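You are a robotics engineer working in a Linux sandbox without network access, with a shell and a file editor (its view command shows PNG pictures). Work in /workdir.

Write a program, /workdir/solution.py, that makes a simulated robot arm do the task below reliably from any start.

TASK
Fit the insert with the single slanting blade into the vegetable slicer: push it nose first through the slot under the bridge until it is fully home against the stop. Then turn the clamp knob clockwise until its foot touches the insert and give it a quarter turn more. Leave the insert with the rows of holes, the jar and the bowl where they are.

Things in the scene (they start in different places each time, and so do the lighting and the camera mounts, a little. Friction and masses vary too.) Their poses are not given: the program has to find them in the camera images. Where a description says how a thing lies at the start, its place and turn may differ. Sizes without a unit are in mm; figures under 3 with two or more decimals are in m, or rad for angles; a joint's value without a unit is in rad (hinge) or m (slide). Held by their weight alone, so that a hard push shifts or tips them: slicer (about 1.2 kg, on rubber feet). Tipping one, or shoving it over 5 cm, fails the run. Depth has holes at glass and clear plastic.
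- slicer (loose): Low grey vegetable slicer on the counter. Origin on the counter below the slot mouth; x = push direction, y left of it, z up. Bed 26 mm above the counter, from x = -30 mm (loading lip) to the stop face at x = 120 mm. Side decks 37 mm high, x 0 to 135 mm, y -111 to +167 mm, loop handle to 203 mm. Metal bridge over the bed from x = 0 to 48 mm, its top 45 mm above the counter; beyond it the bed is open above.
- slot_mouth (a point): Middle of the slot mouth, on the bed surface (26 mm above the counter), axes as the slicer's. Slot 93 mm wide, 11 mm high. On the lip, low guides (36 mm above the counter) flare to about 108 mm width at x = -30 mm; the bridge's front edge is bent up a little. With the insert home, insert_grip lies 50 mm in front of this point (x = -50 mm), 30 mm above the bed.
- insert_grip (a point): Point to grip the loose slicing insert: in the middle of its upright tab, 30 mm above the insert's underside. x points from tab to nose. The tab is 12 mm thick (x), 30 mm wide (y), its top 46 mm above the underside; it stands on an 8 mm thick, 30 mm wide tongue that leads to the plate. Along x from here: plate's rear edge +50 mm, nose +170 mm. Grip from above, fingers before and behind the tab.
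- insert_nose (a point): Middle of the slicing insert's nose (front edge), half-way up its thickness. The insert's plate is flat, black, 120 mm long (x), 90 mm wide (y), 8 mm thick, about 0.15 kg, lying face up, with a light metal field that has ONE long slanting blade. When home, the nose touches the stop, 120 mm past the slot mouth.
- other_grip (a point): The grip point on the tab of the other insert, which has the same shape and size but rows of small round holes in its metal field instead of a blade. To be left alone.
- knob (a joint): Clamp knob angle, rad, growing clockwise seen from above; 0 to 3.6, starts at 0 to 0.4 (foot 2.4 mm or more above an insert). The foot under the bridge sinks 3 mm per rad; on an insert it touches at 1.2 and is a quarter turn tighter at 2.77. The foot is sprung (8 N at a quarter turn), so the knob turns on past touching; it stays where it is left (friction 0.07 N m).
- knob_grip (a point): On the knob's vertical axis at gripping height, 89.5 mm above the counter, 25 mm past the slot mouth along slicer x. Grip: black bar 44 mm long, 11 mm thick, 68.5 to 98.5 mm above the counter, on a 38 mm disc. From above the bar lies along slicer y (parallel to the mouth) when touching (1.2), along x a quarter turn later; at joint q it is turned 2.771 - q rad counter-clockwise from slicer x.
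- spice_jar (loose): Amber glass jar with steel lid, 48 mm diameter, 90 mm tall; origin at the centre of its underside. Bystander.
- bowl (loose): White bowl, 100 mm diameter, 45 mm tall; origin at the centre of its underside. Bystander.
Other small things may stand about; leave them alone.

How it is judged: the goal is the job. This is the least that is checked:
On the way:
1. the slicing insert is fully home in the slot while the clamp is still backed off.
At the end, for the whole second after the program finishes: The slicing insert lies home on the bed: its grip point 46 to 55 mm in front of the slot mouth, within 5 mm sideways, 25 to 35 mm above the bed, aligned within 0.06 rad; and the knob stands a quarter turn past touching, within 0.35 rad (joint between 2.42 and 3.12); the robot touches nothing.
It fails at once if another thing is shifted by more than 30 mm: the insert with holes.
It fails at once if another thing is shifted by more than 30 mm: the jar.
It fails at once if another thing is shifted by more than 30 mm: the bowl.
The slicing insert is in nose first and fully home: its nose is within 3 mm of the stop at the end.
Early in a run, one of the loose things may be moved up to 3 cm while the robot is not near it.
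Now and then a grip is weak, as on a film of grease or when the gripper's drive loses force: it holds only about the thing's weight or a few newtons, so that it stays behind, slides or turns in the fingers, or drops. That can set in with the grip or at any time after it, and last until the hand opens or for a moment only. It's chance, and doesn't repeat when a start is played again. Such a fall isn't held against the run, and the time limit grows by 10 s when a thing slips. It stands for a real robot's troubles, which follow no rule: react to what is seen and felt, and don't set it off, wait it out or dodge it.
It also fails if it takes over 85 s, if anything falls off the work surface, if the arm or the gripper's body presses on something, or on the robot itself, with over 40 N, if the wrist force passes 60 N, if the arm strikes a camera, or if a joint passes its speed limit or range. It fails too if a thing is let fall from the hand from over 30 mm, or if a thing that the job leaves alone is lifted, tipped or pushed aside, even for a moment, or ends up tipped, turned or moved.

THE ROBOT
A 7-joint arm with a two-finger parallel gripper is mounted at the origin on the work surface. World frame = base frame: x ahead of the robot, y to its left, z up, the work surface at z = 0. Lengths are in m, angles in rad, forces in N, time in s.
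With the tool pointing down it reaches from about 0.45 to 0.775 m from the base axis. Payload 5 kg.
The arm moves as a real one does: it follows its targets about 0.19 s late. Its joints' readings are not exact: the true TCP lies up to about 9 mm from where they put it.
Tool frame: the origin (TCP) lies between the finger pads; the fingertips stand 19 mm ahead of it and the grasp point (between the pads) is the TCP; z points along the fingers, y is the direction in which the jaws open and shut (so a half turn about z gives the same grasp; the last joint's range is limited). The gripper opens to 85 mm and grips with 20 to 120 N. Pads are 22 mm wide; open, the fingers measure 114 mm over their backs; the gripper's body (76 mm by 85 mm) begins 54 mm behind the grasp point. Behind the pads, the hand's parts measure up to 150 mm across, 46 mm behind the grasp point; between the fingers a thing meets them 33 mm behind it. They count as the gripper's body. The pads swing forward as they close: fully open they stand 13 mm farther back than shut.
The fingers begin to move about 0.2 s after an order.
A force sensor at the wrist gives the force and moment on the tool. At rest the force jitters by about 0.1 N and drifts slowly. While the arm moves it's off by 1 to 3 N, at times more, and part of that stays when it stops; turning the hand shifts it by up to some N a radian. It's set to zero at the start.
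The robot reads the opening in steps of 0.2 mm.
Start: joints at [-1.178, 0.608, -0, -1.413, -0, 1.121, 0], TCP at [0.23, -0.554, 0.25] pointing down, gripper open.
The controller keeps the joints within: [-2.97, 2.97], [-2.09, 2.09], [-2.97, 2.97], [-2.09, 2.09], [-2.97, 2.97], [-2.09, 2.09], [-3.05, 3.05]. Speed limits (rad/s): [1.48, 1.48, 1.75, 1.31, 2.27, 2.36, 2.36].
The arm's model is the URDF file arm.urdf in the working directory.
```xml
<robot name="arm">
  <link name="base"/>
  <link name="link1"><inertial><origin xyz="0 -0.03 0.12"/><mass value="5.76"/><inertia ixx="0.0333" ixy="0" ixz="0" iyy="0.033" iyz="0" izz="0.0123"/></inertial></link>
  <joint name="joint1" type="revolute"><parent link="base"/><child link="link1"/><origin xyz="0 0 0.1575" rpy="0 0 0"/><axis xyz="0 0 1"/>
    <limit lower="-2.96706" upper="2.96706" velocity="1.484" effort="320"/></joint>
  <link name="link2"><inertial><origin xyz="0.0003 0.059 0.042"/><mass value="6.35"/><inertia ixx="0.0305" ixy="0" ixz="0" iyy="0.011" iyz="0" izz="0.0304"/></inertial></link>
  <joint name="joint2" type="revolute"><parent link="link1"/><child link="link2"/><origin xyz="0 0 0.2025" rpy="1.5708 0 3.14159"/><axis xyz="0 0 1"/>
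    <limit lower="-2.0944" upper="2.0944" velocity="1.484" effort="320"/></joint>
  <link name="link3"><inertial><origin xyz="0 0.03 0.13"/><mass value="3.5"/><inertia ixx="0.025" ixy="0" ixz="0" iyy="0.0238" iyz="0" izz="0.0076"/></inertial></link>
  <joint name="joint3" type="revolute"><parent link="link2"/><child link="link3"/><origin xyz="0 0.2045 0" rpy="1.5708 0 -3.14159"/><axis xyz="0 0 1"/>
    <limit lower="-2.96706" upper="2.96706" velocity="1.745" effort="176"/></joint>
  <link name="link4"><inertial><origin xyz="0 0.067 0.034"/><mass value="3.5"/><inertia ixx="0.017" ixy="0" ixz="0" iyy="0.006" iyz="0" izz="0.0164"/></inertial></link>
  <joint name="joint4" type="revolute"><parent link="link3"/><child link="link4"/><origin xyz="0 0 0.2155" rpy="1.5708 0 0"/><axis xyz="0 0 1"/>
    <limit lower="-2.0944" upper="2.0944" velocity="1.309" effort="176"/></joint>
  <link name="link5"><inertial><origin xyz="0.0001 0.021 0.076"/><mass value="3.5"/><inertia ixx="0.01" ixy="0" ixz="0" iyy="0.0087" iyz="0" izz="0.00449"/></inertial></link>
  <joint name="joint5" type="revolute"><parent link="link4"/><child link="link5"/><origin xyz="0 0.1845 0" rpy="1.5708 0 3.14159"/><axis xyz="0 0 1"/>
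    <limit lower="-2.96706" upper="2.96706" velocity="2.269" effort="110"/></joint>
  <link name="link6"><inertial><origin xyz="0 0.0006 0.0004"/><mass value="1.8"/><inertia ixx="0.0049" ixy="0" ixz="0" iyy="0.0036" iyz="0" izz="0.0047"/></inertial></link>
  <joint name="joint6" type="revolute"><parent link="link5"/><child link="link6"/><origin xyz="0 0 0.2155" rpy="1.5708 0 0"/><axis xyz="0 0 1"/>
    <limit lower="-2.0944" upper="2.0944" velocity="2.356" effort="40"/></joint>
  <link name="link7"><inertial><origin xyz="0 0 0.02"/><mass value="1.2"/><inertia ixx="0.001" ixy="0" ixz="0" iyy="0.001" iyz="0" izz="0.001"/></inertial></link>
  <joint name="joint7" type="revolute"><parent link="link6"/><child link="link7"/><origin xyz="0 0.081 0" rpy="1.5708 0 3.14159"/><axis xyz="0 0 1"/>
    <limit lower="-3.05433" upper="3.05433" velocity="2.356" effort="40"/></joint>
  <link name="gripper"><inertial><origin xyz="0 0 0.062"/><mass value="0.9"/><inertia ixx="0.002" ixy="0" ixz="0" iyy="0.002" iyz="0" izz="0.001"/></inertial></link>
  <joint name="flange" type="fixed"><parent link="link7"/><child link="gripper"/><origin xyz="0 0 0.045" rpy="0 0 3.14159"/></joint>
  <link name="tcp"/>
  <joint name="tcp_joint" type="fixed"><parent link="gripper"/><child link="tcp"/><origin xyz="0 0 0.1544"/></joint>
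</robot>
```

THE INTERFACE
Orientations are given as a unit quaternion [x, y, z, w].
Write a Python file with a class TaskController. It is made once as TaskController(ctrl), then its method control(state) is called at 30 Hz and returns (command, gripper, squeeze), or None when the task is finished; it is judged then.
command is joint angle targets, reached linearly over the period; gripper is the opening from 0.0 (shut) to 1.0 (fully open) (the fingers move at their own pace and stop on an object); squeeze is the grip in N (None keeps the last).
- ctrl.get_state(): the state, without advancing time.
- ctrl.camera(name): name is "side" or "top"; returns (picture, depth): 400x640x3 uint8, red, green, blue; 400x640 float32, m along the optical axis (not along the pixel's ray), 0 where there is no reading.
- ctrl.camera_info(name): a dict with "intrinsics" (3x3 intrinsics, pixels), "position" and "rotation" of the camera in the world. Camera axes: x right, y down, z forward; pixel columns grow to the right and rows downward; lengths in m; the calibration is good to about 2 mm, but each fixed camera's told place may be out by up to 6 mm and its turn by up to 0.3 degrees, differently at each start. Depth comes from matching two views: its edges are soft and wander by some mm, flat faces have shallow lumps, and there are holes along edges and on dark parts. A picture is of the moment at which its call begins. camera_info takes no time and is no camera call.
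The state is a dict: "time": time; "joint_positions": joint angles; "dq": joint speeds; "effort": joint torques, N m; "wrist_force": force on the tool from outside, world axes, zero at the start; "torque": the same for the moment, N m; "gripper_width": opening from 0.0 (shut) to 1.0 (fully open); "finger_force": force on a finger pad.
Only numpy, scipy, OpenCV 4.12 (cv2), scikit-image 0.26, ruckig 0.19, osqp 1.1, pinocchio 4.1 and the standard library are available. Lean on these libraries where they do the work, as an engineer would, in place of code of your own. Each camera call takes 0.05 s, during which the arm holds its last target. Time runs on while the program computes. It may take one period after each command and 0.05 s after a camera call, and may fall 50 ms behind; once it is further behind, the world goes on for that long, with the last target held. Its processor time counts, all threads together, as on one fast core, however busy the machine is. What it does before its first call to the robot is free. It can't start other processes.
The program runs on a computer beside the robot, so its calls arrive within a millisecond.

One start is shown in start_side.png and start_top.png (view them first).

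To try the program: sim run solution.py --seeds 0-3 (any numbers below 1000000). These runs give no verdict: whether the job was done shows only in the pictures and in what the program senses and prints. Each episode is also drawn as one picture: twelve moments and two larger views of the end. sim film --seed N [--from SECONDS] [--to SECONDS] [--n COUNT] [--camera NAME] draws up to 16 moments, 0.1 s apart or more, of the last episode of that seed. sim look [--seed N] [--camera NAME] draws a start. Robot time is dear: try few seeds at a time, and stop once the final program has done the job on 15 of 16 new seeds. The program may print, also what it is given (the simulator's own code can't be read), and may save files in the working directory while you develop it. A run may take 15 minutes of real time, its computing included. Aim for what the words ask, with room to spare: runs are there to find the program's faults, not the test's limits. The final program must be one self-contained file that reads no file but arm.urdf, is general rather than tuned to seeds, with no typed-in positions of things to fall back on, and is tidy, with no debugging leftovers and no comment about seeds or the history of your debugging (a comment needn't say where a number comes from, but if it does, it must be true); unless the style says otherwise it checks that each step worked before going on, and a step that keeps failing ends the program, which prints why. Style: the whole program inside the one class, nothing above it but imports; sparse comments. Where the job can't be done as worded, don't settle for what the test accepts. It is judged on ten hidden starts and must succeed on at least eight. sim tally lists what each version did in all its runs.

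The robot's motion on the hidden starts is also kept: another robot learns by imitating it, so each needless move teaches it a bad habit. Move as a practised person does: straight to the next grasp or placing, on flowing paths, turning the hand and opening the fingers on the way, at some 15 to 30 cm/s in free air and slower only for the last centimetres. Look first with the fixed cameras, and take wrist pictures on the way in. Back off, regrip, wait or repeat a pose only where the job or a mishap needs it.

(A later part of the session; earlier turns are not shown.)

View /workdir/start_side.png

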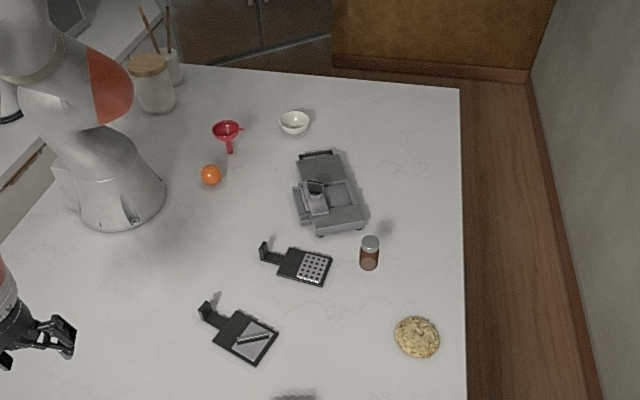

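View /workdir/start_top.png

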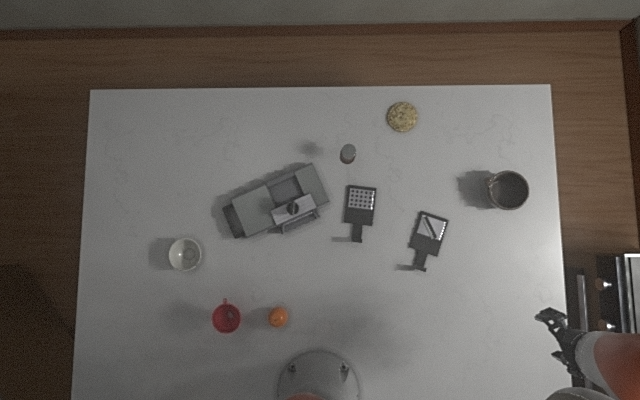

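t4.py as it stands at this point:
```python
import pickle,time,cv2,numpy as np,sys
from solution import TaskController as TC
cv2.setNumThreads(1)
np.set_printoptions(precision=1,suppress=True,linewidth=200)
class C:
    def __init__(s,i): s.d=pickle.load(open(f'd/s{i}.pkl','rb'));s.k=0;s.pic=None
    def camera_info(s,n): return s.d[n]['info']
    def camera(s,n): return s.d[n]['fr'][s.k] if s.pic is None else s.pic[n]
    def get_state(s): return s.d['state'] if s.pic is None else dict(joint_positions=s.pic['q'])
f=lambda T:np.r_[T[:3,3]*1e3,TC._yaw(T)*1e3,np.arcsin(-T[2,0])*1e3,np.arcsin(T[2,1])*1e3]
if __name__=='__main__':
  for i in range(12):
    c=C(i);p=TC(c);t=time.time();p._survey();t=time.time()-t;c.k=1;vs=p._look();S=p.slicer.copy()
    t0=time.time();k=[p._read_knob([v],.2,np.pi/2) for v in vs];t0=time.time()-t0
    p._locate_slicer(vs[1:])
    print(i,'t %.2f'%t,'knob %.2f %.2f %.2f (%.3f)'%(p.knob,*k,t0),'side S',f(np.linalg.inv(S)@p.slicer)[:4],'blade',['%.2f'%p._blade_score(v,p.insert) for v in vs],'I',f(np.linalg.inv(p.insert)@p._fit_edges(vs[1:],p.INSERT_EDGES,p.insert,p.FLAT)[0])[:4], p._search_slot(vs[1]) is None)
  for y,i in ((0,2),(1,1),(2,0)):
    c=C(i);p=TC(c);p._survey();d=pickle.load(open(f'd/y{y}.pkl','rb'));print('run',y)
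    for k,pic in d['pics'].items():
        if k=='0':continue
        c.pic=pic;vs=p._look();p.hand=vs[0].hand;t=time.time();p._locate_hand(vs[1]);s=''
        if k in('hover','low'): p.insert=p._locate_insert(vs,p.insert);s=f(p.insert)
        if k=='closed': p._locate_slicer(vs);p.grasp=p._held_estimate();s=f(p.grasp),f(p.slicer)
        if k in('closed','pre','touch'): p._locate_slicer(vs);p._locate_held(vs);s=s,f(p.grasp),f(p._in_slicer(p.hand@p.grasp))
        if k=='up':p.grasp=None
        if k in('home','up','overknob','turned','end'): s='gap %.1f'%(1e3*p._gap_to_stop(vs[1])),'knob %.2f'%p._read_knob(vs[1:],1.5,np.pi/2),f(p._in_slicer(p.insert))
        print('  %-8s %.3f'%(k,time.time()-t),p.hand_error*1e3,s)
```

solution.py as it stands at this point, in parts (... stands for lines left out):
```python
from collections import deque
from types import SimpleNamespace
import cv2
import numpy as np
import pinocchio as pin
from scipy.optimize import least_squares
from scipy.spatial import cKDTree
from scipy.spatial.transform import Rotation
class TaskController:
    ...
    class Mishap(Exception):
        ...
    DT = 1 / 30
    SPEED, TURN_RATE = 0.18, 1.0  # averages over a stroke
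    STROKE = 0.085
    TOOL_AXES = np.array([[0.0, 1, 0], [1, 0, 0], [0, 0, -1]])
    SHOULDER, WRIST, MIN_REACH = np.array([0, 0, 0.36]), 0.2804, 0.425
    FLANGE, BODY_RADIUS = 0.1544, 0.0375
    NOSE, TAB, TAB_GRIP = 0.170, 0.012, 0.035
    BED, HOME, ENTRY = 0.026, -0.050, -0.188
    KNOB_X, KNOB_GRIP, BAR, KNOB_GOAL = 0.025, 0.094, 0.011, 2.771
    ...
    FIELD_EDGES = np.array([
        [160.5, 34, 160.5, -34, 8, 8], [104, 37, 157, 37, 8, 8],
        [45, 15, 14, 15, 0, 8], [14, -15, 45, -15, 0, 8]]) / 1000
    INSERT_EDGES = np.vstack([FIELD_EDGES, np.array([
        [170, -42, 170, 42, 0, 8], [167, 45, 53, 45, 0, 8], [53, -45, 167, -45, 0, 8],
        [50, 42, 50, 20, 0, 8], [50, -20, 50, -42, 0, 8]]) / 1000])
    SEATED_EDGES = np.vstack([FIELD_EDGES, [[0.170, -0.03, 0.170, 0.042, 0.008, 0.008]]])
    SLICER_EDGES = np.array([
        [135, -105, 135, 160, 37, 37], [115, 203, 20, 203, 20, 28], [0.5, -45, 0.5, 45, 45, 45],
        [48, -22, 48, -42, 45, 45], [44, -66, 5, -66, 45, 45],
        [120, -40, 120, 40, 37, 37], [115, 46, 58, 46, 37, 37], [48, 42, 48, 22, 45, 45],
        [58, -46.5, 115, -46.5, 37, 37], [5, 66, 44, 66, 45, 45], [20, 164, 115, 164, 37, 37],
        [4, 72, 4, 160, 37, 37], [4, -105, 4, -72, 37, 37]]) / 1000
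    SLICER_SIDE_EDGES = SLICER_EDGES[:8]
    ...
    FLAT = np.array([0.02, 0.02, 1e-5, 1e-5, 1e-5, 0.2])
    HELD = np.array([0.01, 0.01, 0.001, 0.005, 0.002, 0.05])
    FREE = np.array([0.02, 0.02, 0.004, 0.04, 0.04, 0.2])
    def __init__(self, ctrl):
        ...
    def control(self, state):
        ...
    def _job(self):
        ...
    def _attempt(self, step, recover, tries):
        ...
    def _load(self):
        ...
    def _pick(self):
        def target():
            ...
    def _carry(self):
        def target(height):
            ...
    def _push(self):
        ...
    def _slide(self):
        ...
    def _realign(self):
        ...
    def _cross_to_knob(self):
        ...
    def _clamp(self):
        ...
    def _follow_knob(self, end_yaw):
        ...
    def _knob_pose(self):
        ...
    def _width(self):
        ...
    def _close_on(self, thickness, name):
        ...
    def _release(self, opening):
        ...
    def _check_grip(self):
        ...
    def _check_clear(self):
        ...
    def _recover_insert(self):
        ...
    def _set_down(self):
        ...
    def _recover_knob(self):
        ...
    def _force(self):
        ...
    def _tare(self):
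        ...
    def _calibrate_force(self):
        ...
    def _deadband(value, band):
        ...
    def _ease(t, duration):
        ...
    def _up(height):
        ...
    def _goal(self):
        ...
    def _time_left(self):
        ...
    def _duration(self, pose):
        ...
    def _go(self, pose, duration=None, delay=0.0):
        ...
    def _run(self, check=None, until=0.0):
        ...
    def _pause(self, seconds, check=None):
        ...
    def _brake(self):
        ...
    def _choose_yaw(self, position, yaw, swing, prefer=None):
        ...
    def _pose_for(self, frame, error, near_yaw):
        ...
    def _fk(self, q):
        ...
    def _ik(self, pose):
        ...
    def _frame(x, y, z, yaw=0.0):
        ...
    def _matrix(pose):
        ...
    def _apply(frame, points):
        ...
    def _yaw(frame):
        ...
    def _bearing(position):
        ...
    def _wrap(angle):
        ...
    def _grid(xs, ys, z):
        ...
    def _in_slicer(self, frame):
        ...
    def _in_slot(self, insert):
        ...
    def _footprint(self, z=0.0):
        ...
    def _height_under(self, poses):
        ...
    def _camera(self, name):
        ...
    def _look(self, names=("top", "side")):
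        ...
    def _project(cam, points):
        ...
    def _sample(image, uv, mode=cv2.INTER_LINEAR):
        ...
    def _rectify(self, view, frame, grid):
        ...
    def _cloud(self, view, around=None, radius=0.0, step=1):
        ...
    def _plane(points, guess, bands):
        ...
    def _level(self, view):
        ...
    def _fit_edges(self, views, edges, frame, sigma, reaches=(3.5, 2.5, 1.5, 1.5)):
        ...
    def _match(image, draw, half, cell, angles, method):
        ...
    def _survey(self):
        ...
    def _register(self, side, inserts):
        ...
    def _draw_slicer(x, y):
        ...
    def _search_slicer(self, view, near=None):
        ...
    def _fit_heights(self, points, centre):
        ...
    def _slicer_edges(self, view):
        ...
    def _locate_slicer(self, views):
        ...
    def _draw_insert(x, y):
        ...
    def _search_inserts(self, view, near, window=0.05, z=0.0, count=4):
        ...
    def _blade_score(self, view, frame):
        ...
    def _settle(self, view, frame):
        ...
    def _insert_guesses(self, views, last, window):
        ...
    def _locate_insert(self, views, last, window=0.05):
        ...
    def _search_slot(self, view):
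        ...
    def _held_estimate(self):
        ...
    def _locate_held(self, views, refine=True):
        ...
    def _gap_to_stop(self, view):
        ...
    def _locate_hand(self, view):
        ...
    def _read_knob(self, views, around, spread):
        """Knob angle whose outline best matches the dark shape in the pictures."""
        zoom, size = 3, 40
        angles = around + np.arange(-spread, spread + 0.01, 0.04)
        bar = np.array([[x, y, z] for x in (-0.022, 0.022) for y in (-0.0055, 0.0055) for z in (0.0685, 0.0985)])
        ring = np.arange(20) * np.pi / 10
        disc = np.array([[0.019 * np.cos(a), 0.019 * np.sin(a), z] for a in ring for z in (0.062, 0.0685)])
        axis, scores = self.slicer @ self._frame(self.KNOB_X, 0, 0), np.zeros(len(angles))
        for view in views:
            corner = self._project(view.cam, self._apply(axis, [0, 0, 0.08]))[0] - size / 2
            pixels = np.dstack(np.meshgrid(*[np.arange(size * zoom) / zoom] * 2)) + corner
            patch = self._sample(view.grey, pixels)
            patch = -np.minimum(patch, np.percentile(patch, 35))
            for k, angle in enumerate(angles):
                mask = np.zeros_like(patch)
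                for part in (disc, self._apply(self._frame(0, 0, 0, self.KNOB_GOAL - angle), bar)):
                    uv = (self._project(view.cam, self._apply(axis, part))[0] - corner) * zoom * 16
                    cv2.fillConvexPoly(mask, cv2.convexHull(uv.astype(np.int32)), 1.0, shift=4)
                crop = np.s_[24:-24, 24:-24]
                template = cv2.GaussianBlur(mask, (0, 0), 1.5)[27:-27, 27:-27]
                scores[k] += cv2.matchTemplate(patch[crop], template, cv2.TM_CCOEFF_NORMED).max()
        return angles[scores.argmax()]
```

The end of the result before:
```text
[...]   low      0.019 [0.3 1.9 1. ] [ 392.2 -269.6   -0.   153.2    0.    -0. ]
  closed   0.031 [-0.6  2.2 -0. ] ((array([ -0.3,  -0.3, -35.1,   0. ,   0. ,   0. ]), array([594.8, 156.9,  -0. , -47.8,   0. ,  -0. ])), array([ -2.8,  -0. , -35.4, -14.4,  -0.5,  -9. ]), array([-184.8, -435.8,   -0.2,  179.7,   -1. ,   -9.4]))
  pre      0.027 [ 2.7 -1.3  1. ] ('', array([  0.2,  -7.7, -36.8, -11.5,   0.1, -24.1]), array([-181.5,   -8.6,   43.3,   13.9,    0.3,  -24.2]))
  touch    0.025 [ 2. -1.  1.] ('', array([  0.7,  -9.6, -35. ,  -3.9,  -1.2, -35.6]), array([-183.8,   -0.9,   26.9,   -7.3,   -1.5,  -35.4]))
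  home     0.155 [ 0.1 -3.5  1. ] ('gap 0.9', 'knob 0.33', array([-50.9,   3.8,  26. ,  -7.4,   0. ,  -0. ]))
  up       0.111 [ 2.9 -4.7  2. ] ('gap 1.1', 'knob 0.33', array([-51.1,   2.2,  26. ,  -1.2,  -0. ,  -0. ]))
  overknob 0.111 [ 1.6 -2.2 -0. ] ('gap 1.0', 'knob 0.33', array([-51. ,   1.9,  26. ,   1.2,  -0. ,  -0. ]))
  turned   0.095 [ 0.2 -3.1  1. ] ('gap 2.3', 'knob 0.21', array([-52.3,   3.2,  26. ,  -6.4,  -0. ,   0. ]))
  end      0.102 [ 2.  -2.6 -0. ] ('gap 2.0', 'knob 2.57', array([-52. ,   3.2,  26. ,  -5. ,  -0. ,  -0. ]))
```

```bash
cd /workdir; cat > t5.py <<'E'
from t4 import *
def crop(p,v,c,size=70,z=9):
    uv=p._project(v.cam,np.asarray(c))[0];o=uv-size/2
    px=np.dstack(np.meshgrid(*[np.arange(size*z)/z]*2))+o
    g=p._sample(v.grey,px,cv2.INTER_CUBIC);g=(g/np.percentile(g,90)*220).clip(0,255).astype('uint8')
    im=cv2.cvtColor(g,cv2.COLOR_GRAY2BGR)
    def line(a,b,col):
        a,b=[tuple(((p._project(v.cam,np.asarray(w))[0]-o)*z).astype(int)) for w in(a,b)];cv2.line(im,a,b,col,1)
    return im,line
def edges(p,v,line,T,E,col):
    eye=(v.cam.p-T[:3,3])@T[:3,:3]
    for e in E:
        d=e[2:4]-e[:2];z=e[4] if (eye[:2]-e[:2])@[d[1],-d[0]]>0 else e[5]
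        line(p._apply(T,[*e[:2],z]),p._apply(T,[*e[2:4],z]),col)
def knob(p,line,q):
    T=p.slicer@p._frame(.025,0,0,2.771-q);c=[(-.022,-.0055),(.022,-.0055),(.022,.0055),(-.022,.0055)]
    for i in range(4):
        for z in(.0685,.0985): line(p._apply(T,[*c[i],z]),p._apply(T,[*c[i-1],z]),(0,255,255))
    for a in np.arange(20)*np.pi/10: line(*[p._apply(T,[.019*np.cos(b),.019*np.sin(b),.062]) for b in(a,a+.31)],(255,255,0))
if __name__=='__main__':
  t=[]
  for y,i in ((1,1),(2,0)):
    c=C(i);p=TC(c);p._survey();d=pickle.load(open(f'd/y{y}.pkl','rb'));r=[]
    for k in ('0','end'):
        c.pic=d['pics'][k];vs=p._look();v=vs[1]
        if k=='end':p.slicer=p.slicer@p._frame(.006,0,0);p._locate_slicer([v]);p._gap_to_stop(v)
        for v in (vs if k=='0' else vs[1:]):
          im,line=crop(p,v,p._apply(p.slicer,[.04,0,.04]));edges(p,v,line,p.slicer,p._slicer_edges(v),(0,0,255));knob(p,line,2.771 if k=='end' else p.knob)
          if k=='end':edges(p,v,line,p.insert,p.SEATED_EDGES,(0,255,0))
          r.append(im)
    t.append(np.hstack(r))
  cv2.imwrite('a.png',np.vstack(t))
E
python t5.py
```

View /workdir/a.png

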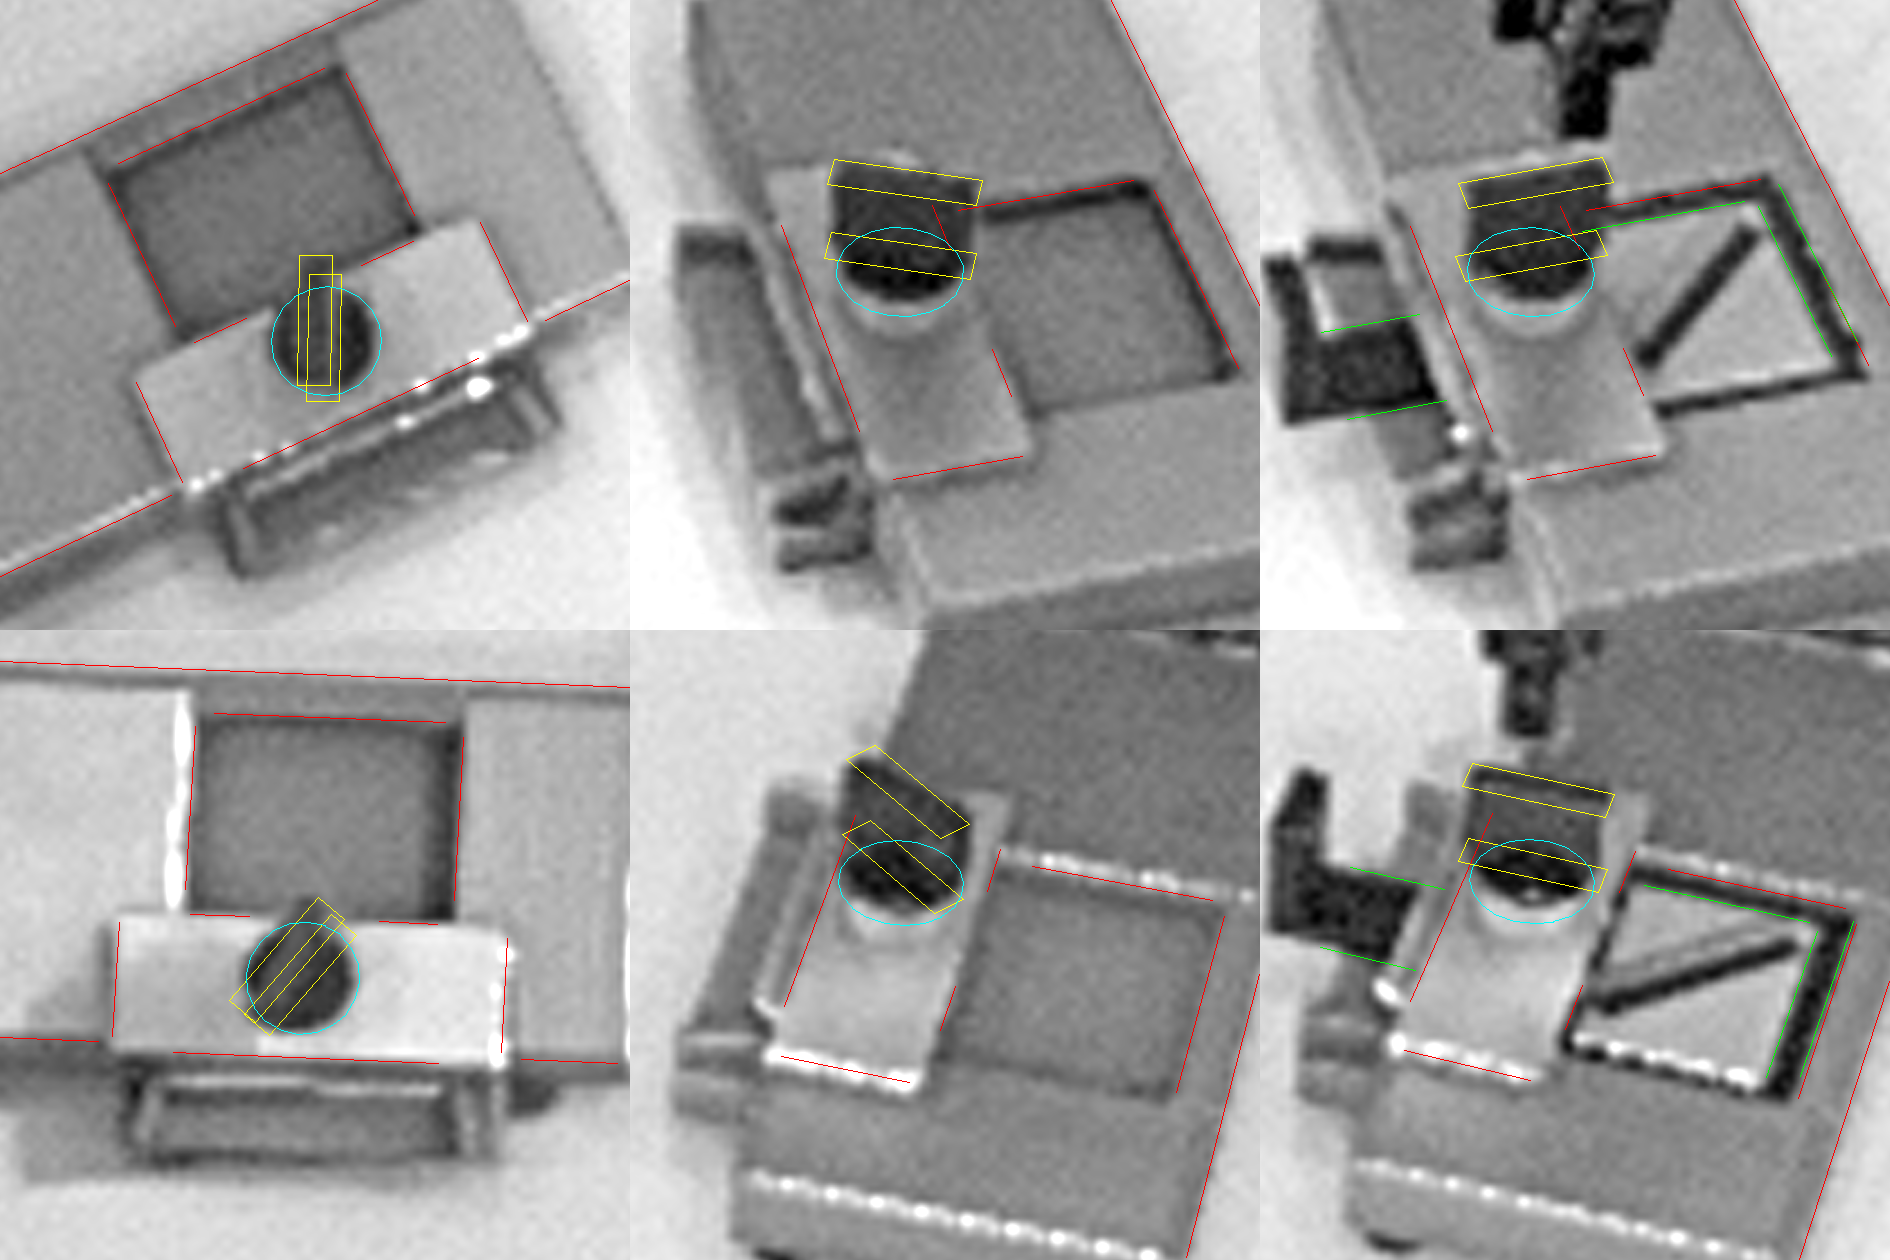

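```bash
cd /workdir; cat > t6.py <<'E'
from t4 import *
# per-edge displacement (mm, outward) after whole-model fit, for each camera
E=TC.INSERT_EDGES.copy()
def run(E):
  R=[];D=[]
  for i in range(12):
    c=C(i);TC.INSERT_EDGES=E;p=TC(c);p._survey();vs=p._look()
    for T in p._search_inserts(vs[0],None,count=2):
      r=[];Ts=[]
      for v in vs:
        F=p._fit_edges([v],E,T,p.FLAT)[0];rr=[];Ts.append(F)
        for e in E:
            d=e[2:4]-e[:2];o=np.array([d[1],-d[0]])/np.hypot(*d)
            G=p._fit_edges([v],e[None],F,np.array([.01,.01,1e-6,1e-6,1e-6,1e-6]),(1.5,1.5))[0];rr.append((np.linalg.inv(F)@G)[:2,3]@o*1e3)
        r.append(rr)
      R.append(r);D.append(f(np.linalg.inv(Ts[0]@p._frame(.11,0,0))@Ts[1]@p._frame(.11,0,0))[:4])
  print(np.median(R,0),np.std(R,0),np.mean(D,0),np.std(D,0),sep='\n')
run(E)
E[2:,4]=.0015;E[2:,5]=.0065;print();run(E)
E
python t6.py
sed -i 's/for x in (-0.022, 0.022) for y in (-0.0055, 0.0055) for z in (0.0685, 0.0985)/for x in (-0.021, 0.021) for y in (-0.0045, 0.0045) for z in (0.0685, 0.0975)/; s/for z in (0.062, 0.0685)/for z in (0.0665, 0.0685)/; s/patch = -np.minimum(patch, np.percentile(patch, 35))/patch = -np.clip(patch, *np.percentile(patch[30:-30, 30:-30], [25, 60]))/' solution.py; python t4.py | grep -E "knob" | cut -c1-80
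```

```text
[[ 0.1  0.2  0.   0.1 -0.2  0.  -0.1 -0.5 -0.9]
 [-0.2  0.1 -0.9 -0.7 -0.5 -1.6 -1.1 -1.4 -1.3]]
[[0.3 0.7 1.7 0.4 0.9 1.  1.4 1.4 0.7]
 [0.2 0.2 0.5 0.4 0.3 0.7 0.7 0.8 0.8]]
[  0.   -0.4  -0.  -16.5]
[ 0.7  4.   0.  51. ]

[[ 0.2  0.2  0.3  0.3 -0.1  0.2  0.  -0.4 -0.7]
 [-0.1  0.   0.  -0.  -0.3 -0.6 -0.4 -0.9 -0.8]]
[[0.3 0.7 1.6 1.1 1.  0.8 1.7 1.3 0.9]
 [0.2 0.2 0.3 0.2 0.2 0.3 0.7 0.5 0.5]]
[ -0.2  -0.5  -0.  -16.1]
[ 0.7  3.5  0.  46.9]
Traceback (most recent call last):
  File "/workdir/t4.py", line 13, in <module>
    c=C(i);p=TC(c);t=time.time();p._survey();t=time.time()-t;c.k=1;vs=p._look();S=p.slicer.copy()
                                 ~~~~~~~~~^^
  File "/workdir/solution.py", line 677, in _survey
    self.knob = float(np.clip(self._read_knob(views, 0.2, 0.4), 0, 0.4))
                              ~~~~~~~~~~~~~~~^^^^^^^^^^^^^^^^^
  File "/workdir/solution.py", line 949, in _read_knob
    scores[k] += cv2.matchTemplate(patch[crop], template, cv2.TM_CCOEFF_NORMED).max()
                 ~~~~~~~~~~~~~~~~~^^^^^^^^^^^^^^^^^^^^^^^^^^^^^^^^^^^^^^^^^^^^^
cv2.error: OpenCV(4.12.0) /io/opencv/modules/imgproc/src/templmatch.cpp:1168: error: (-215:Assertion failed) (depth == CV_8U || depth == CV_32F) && type == _templ.type() && _img.dims() <= 2 in function 'matchTemplate'
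```

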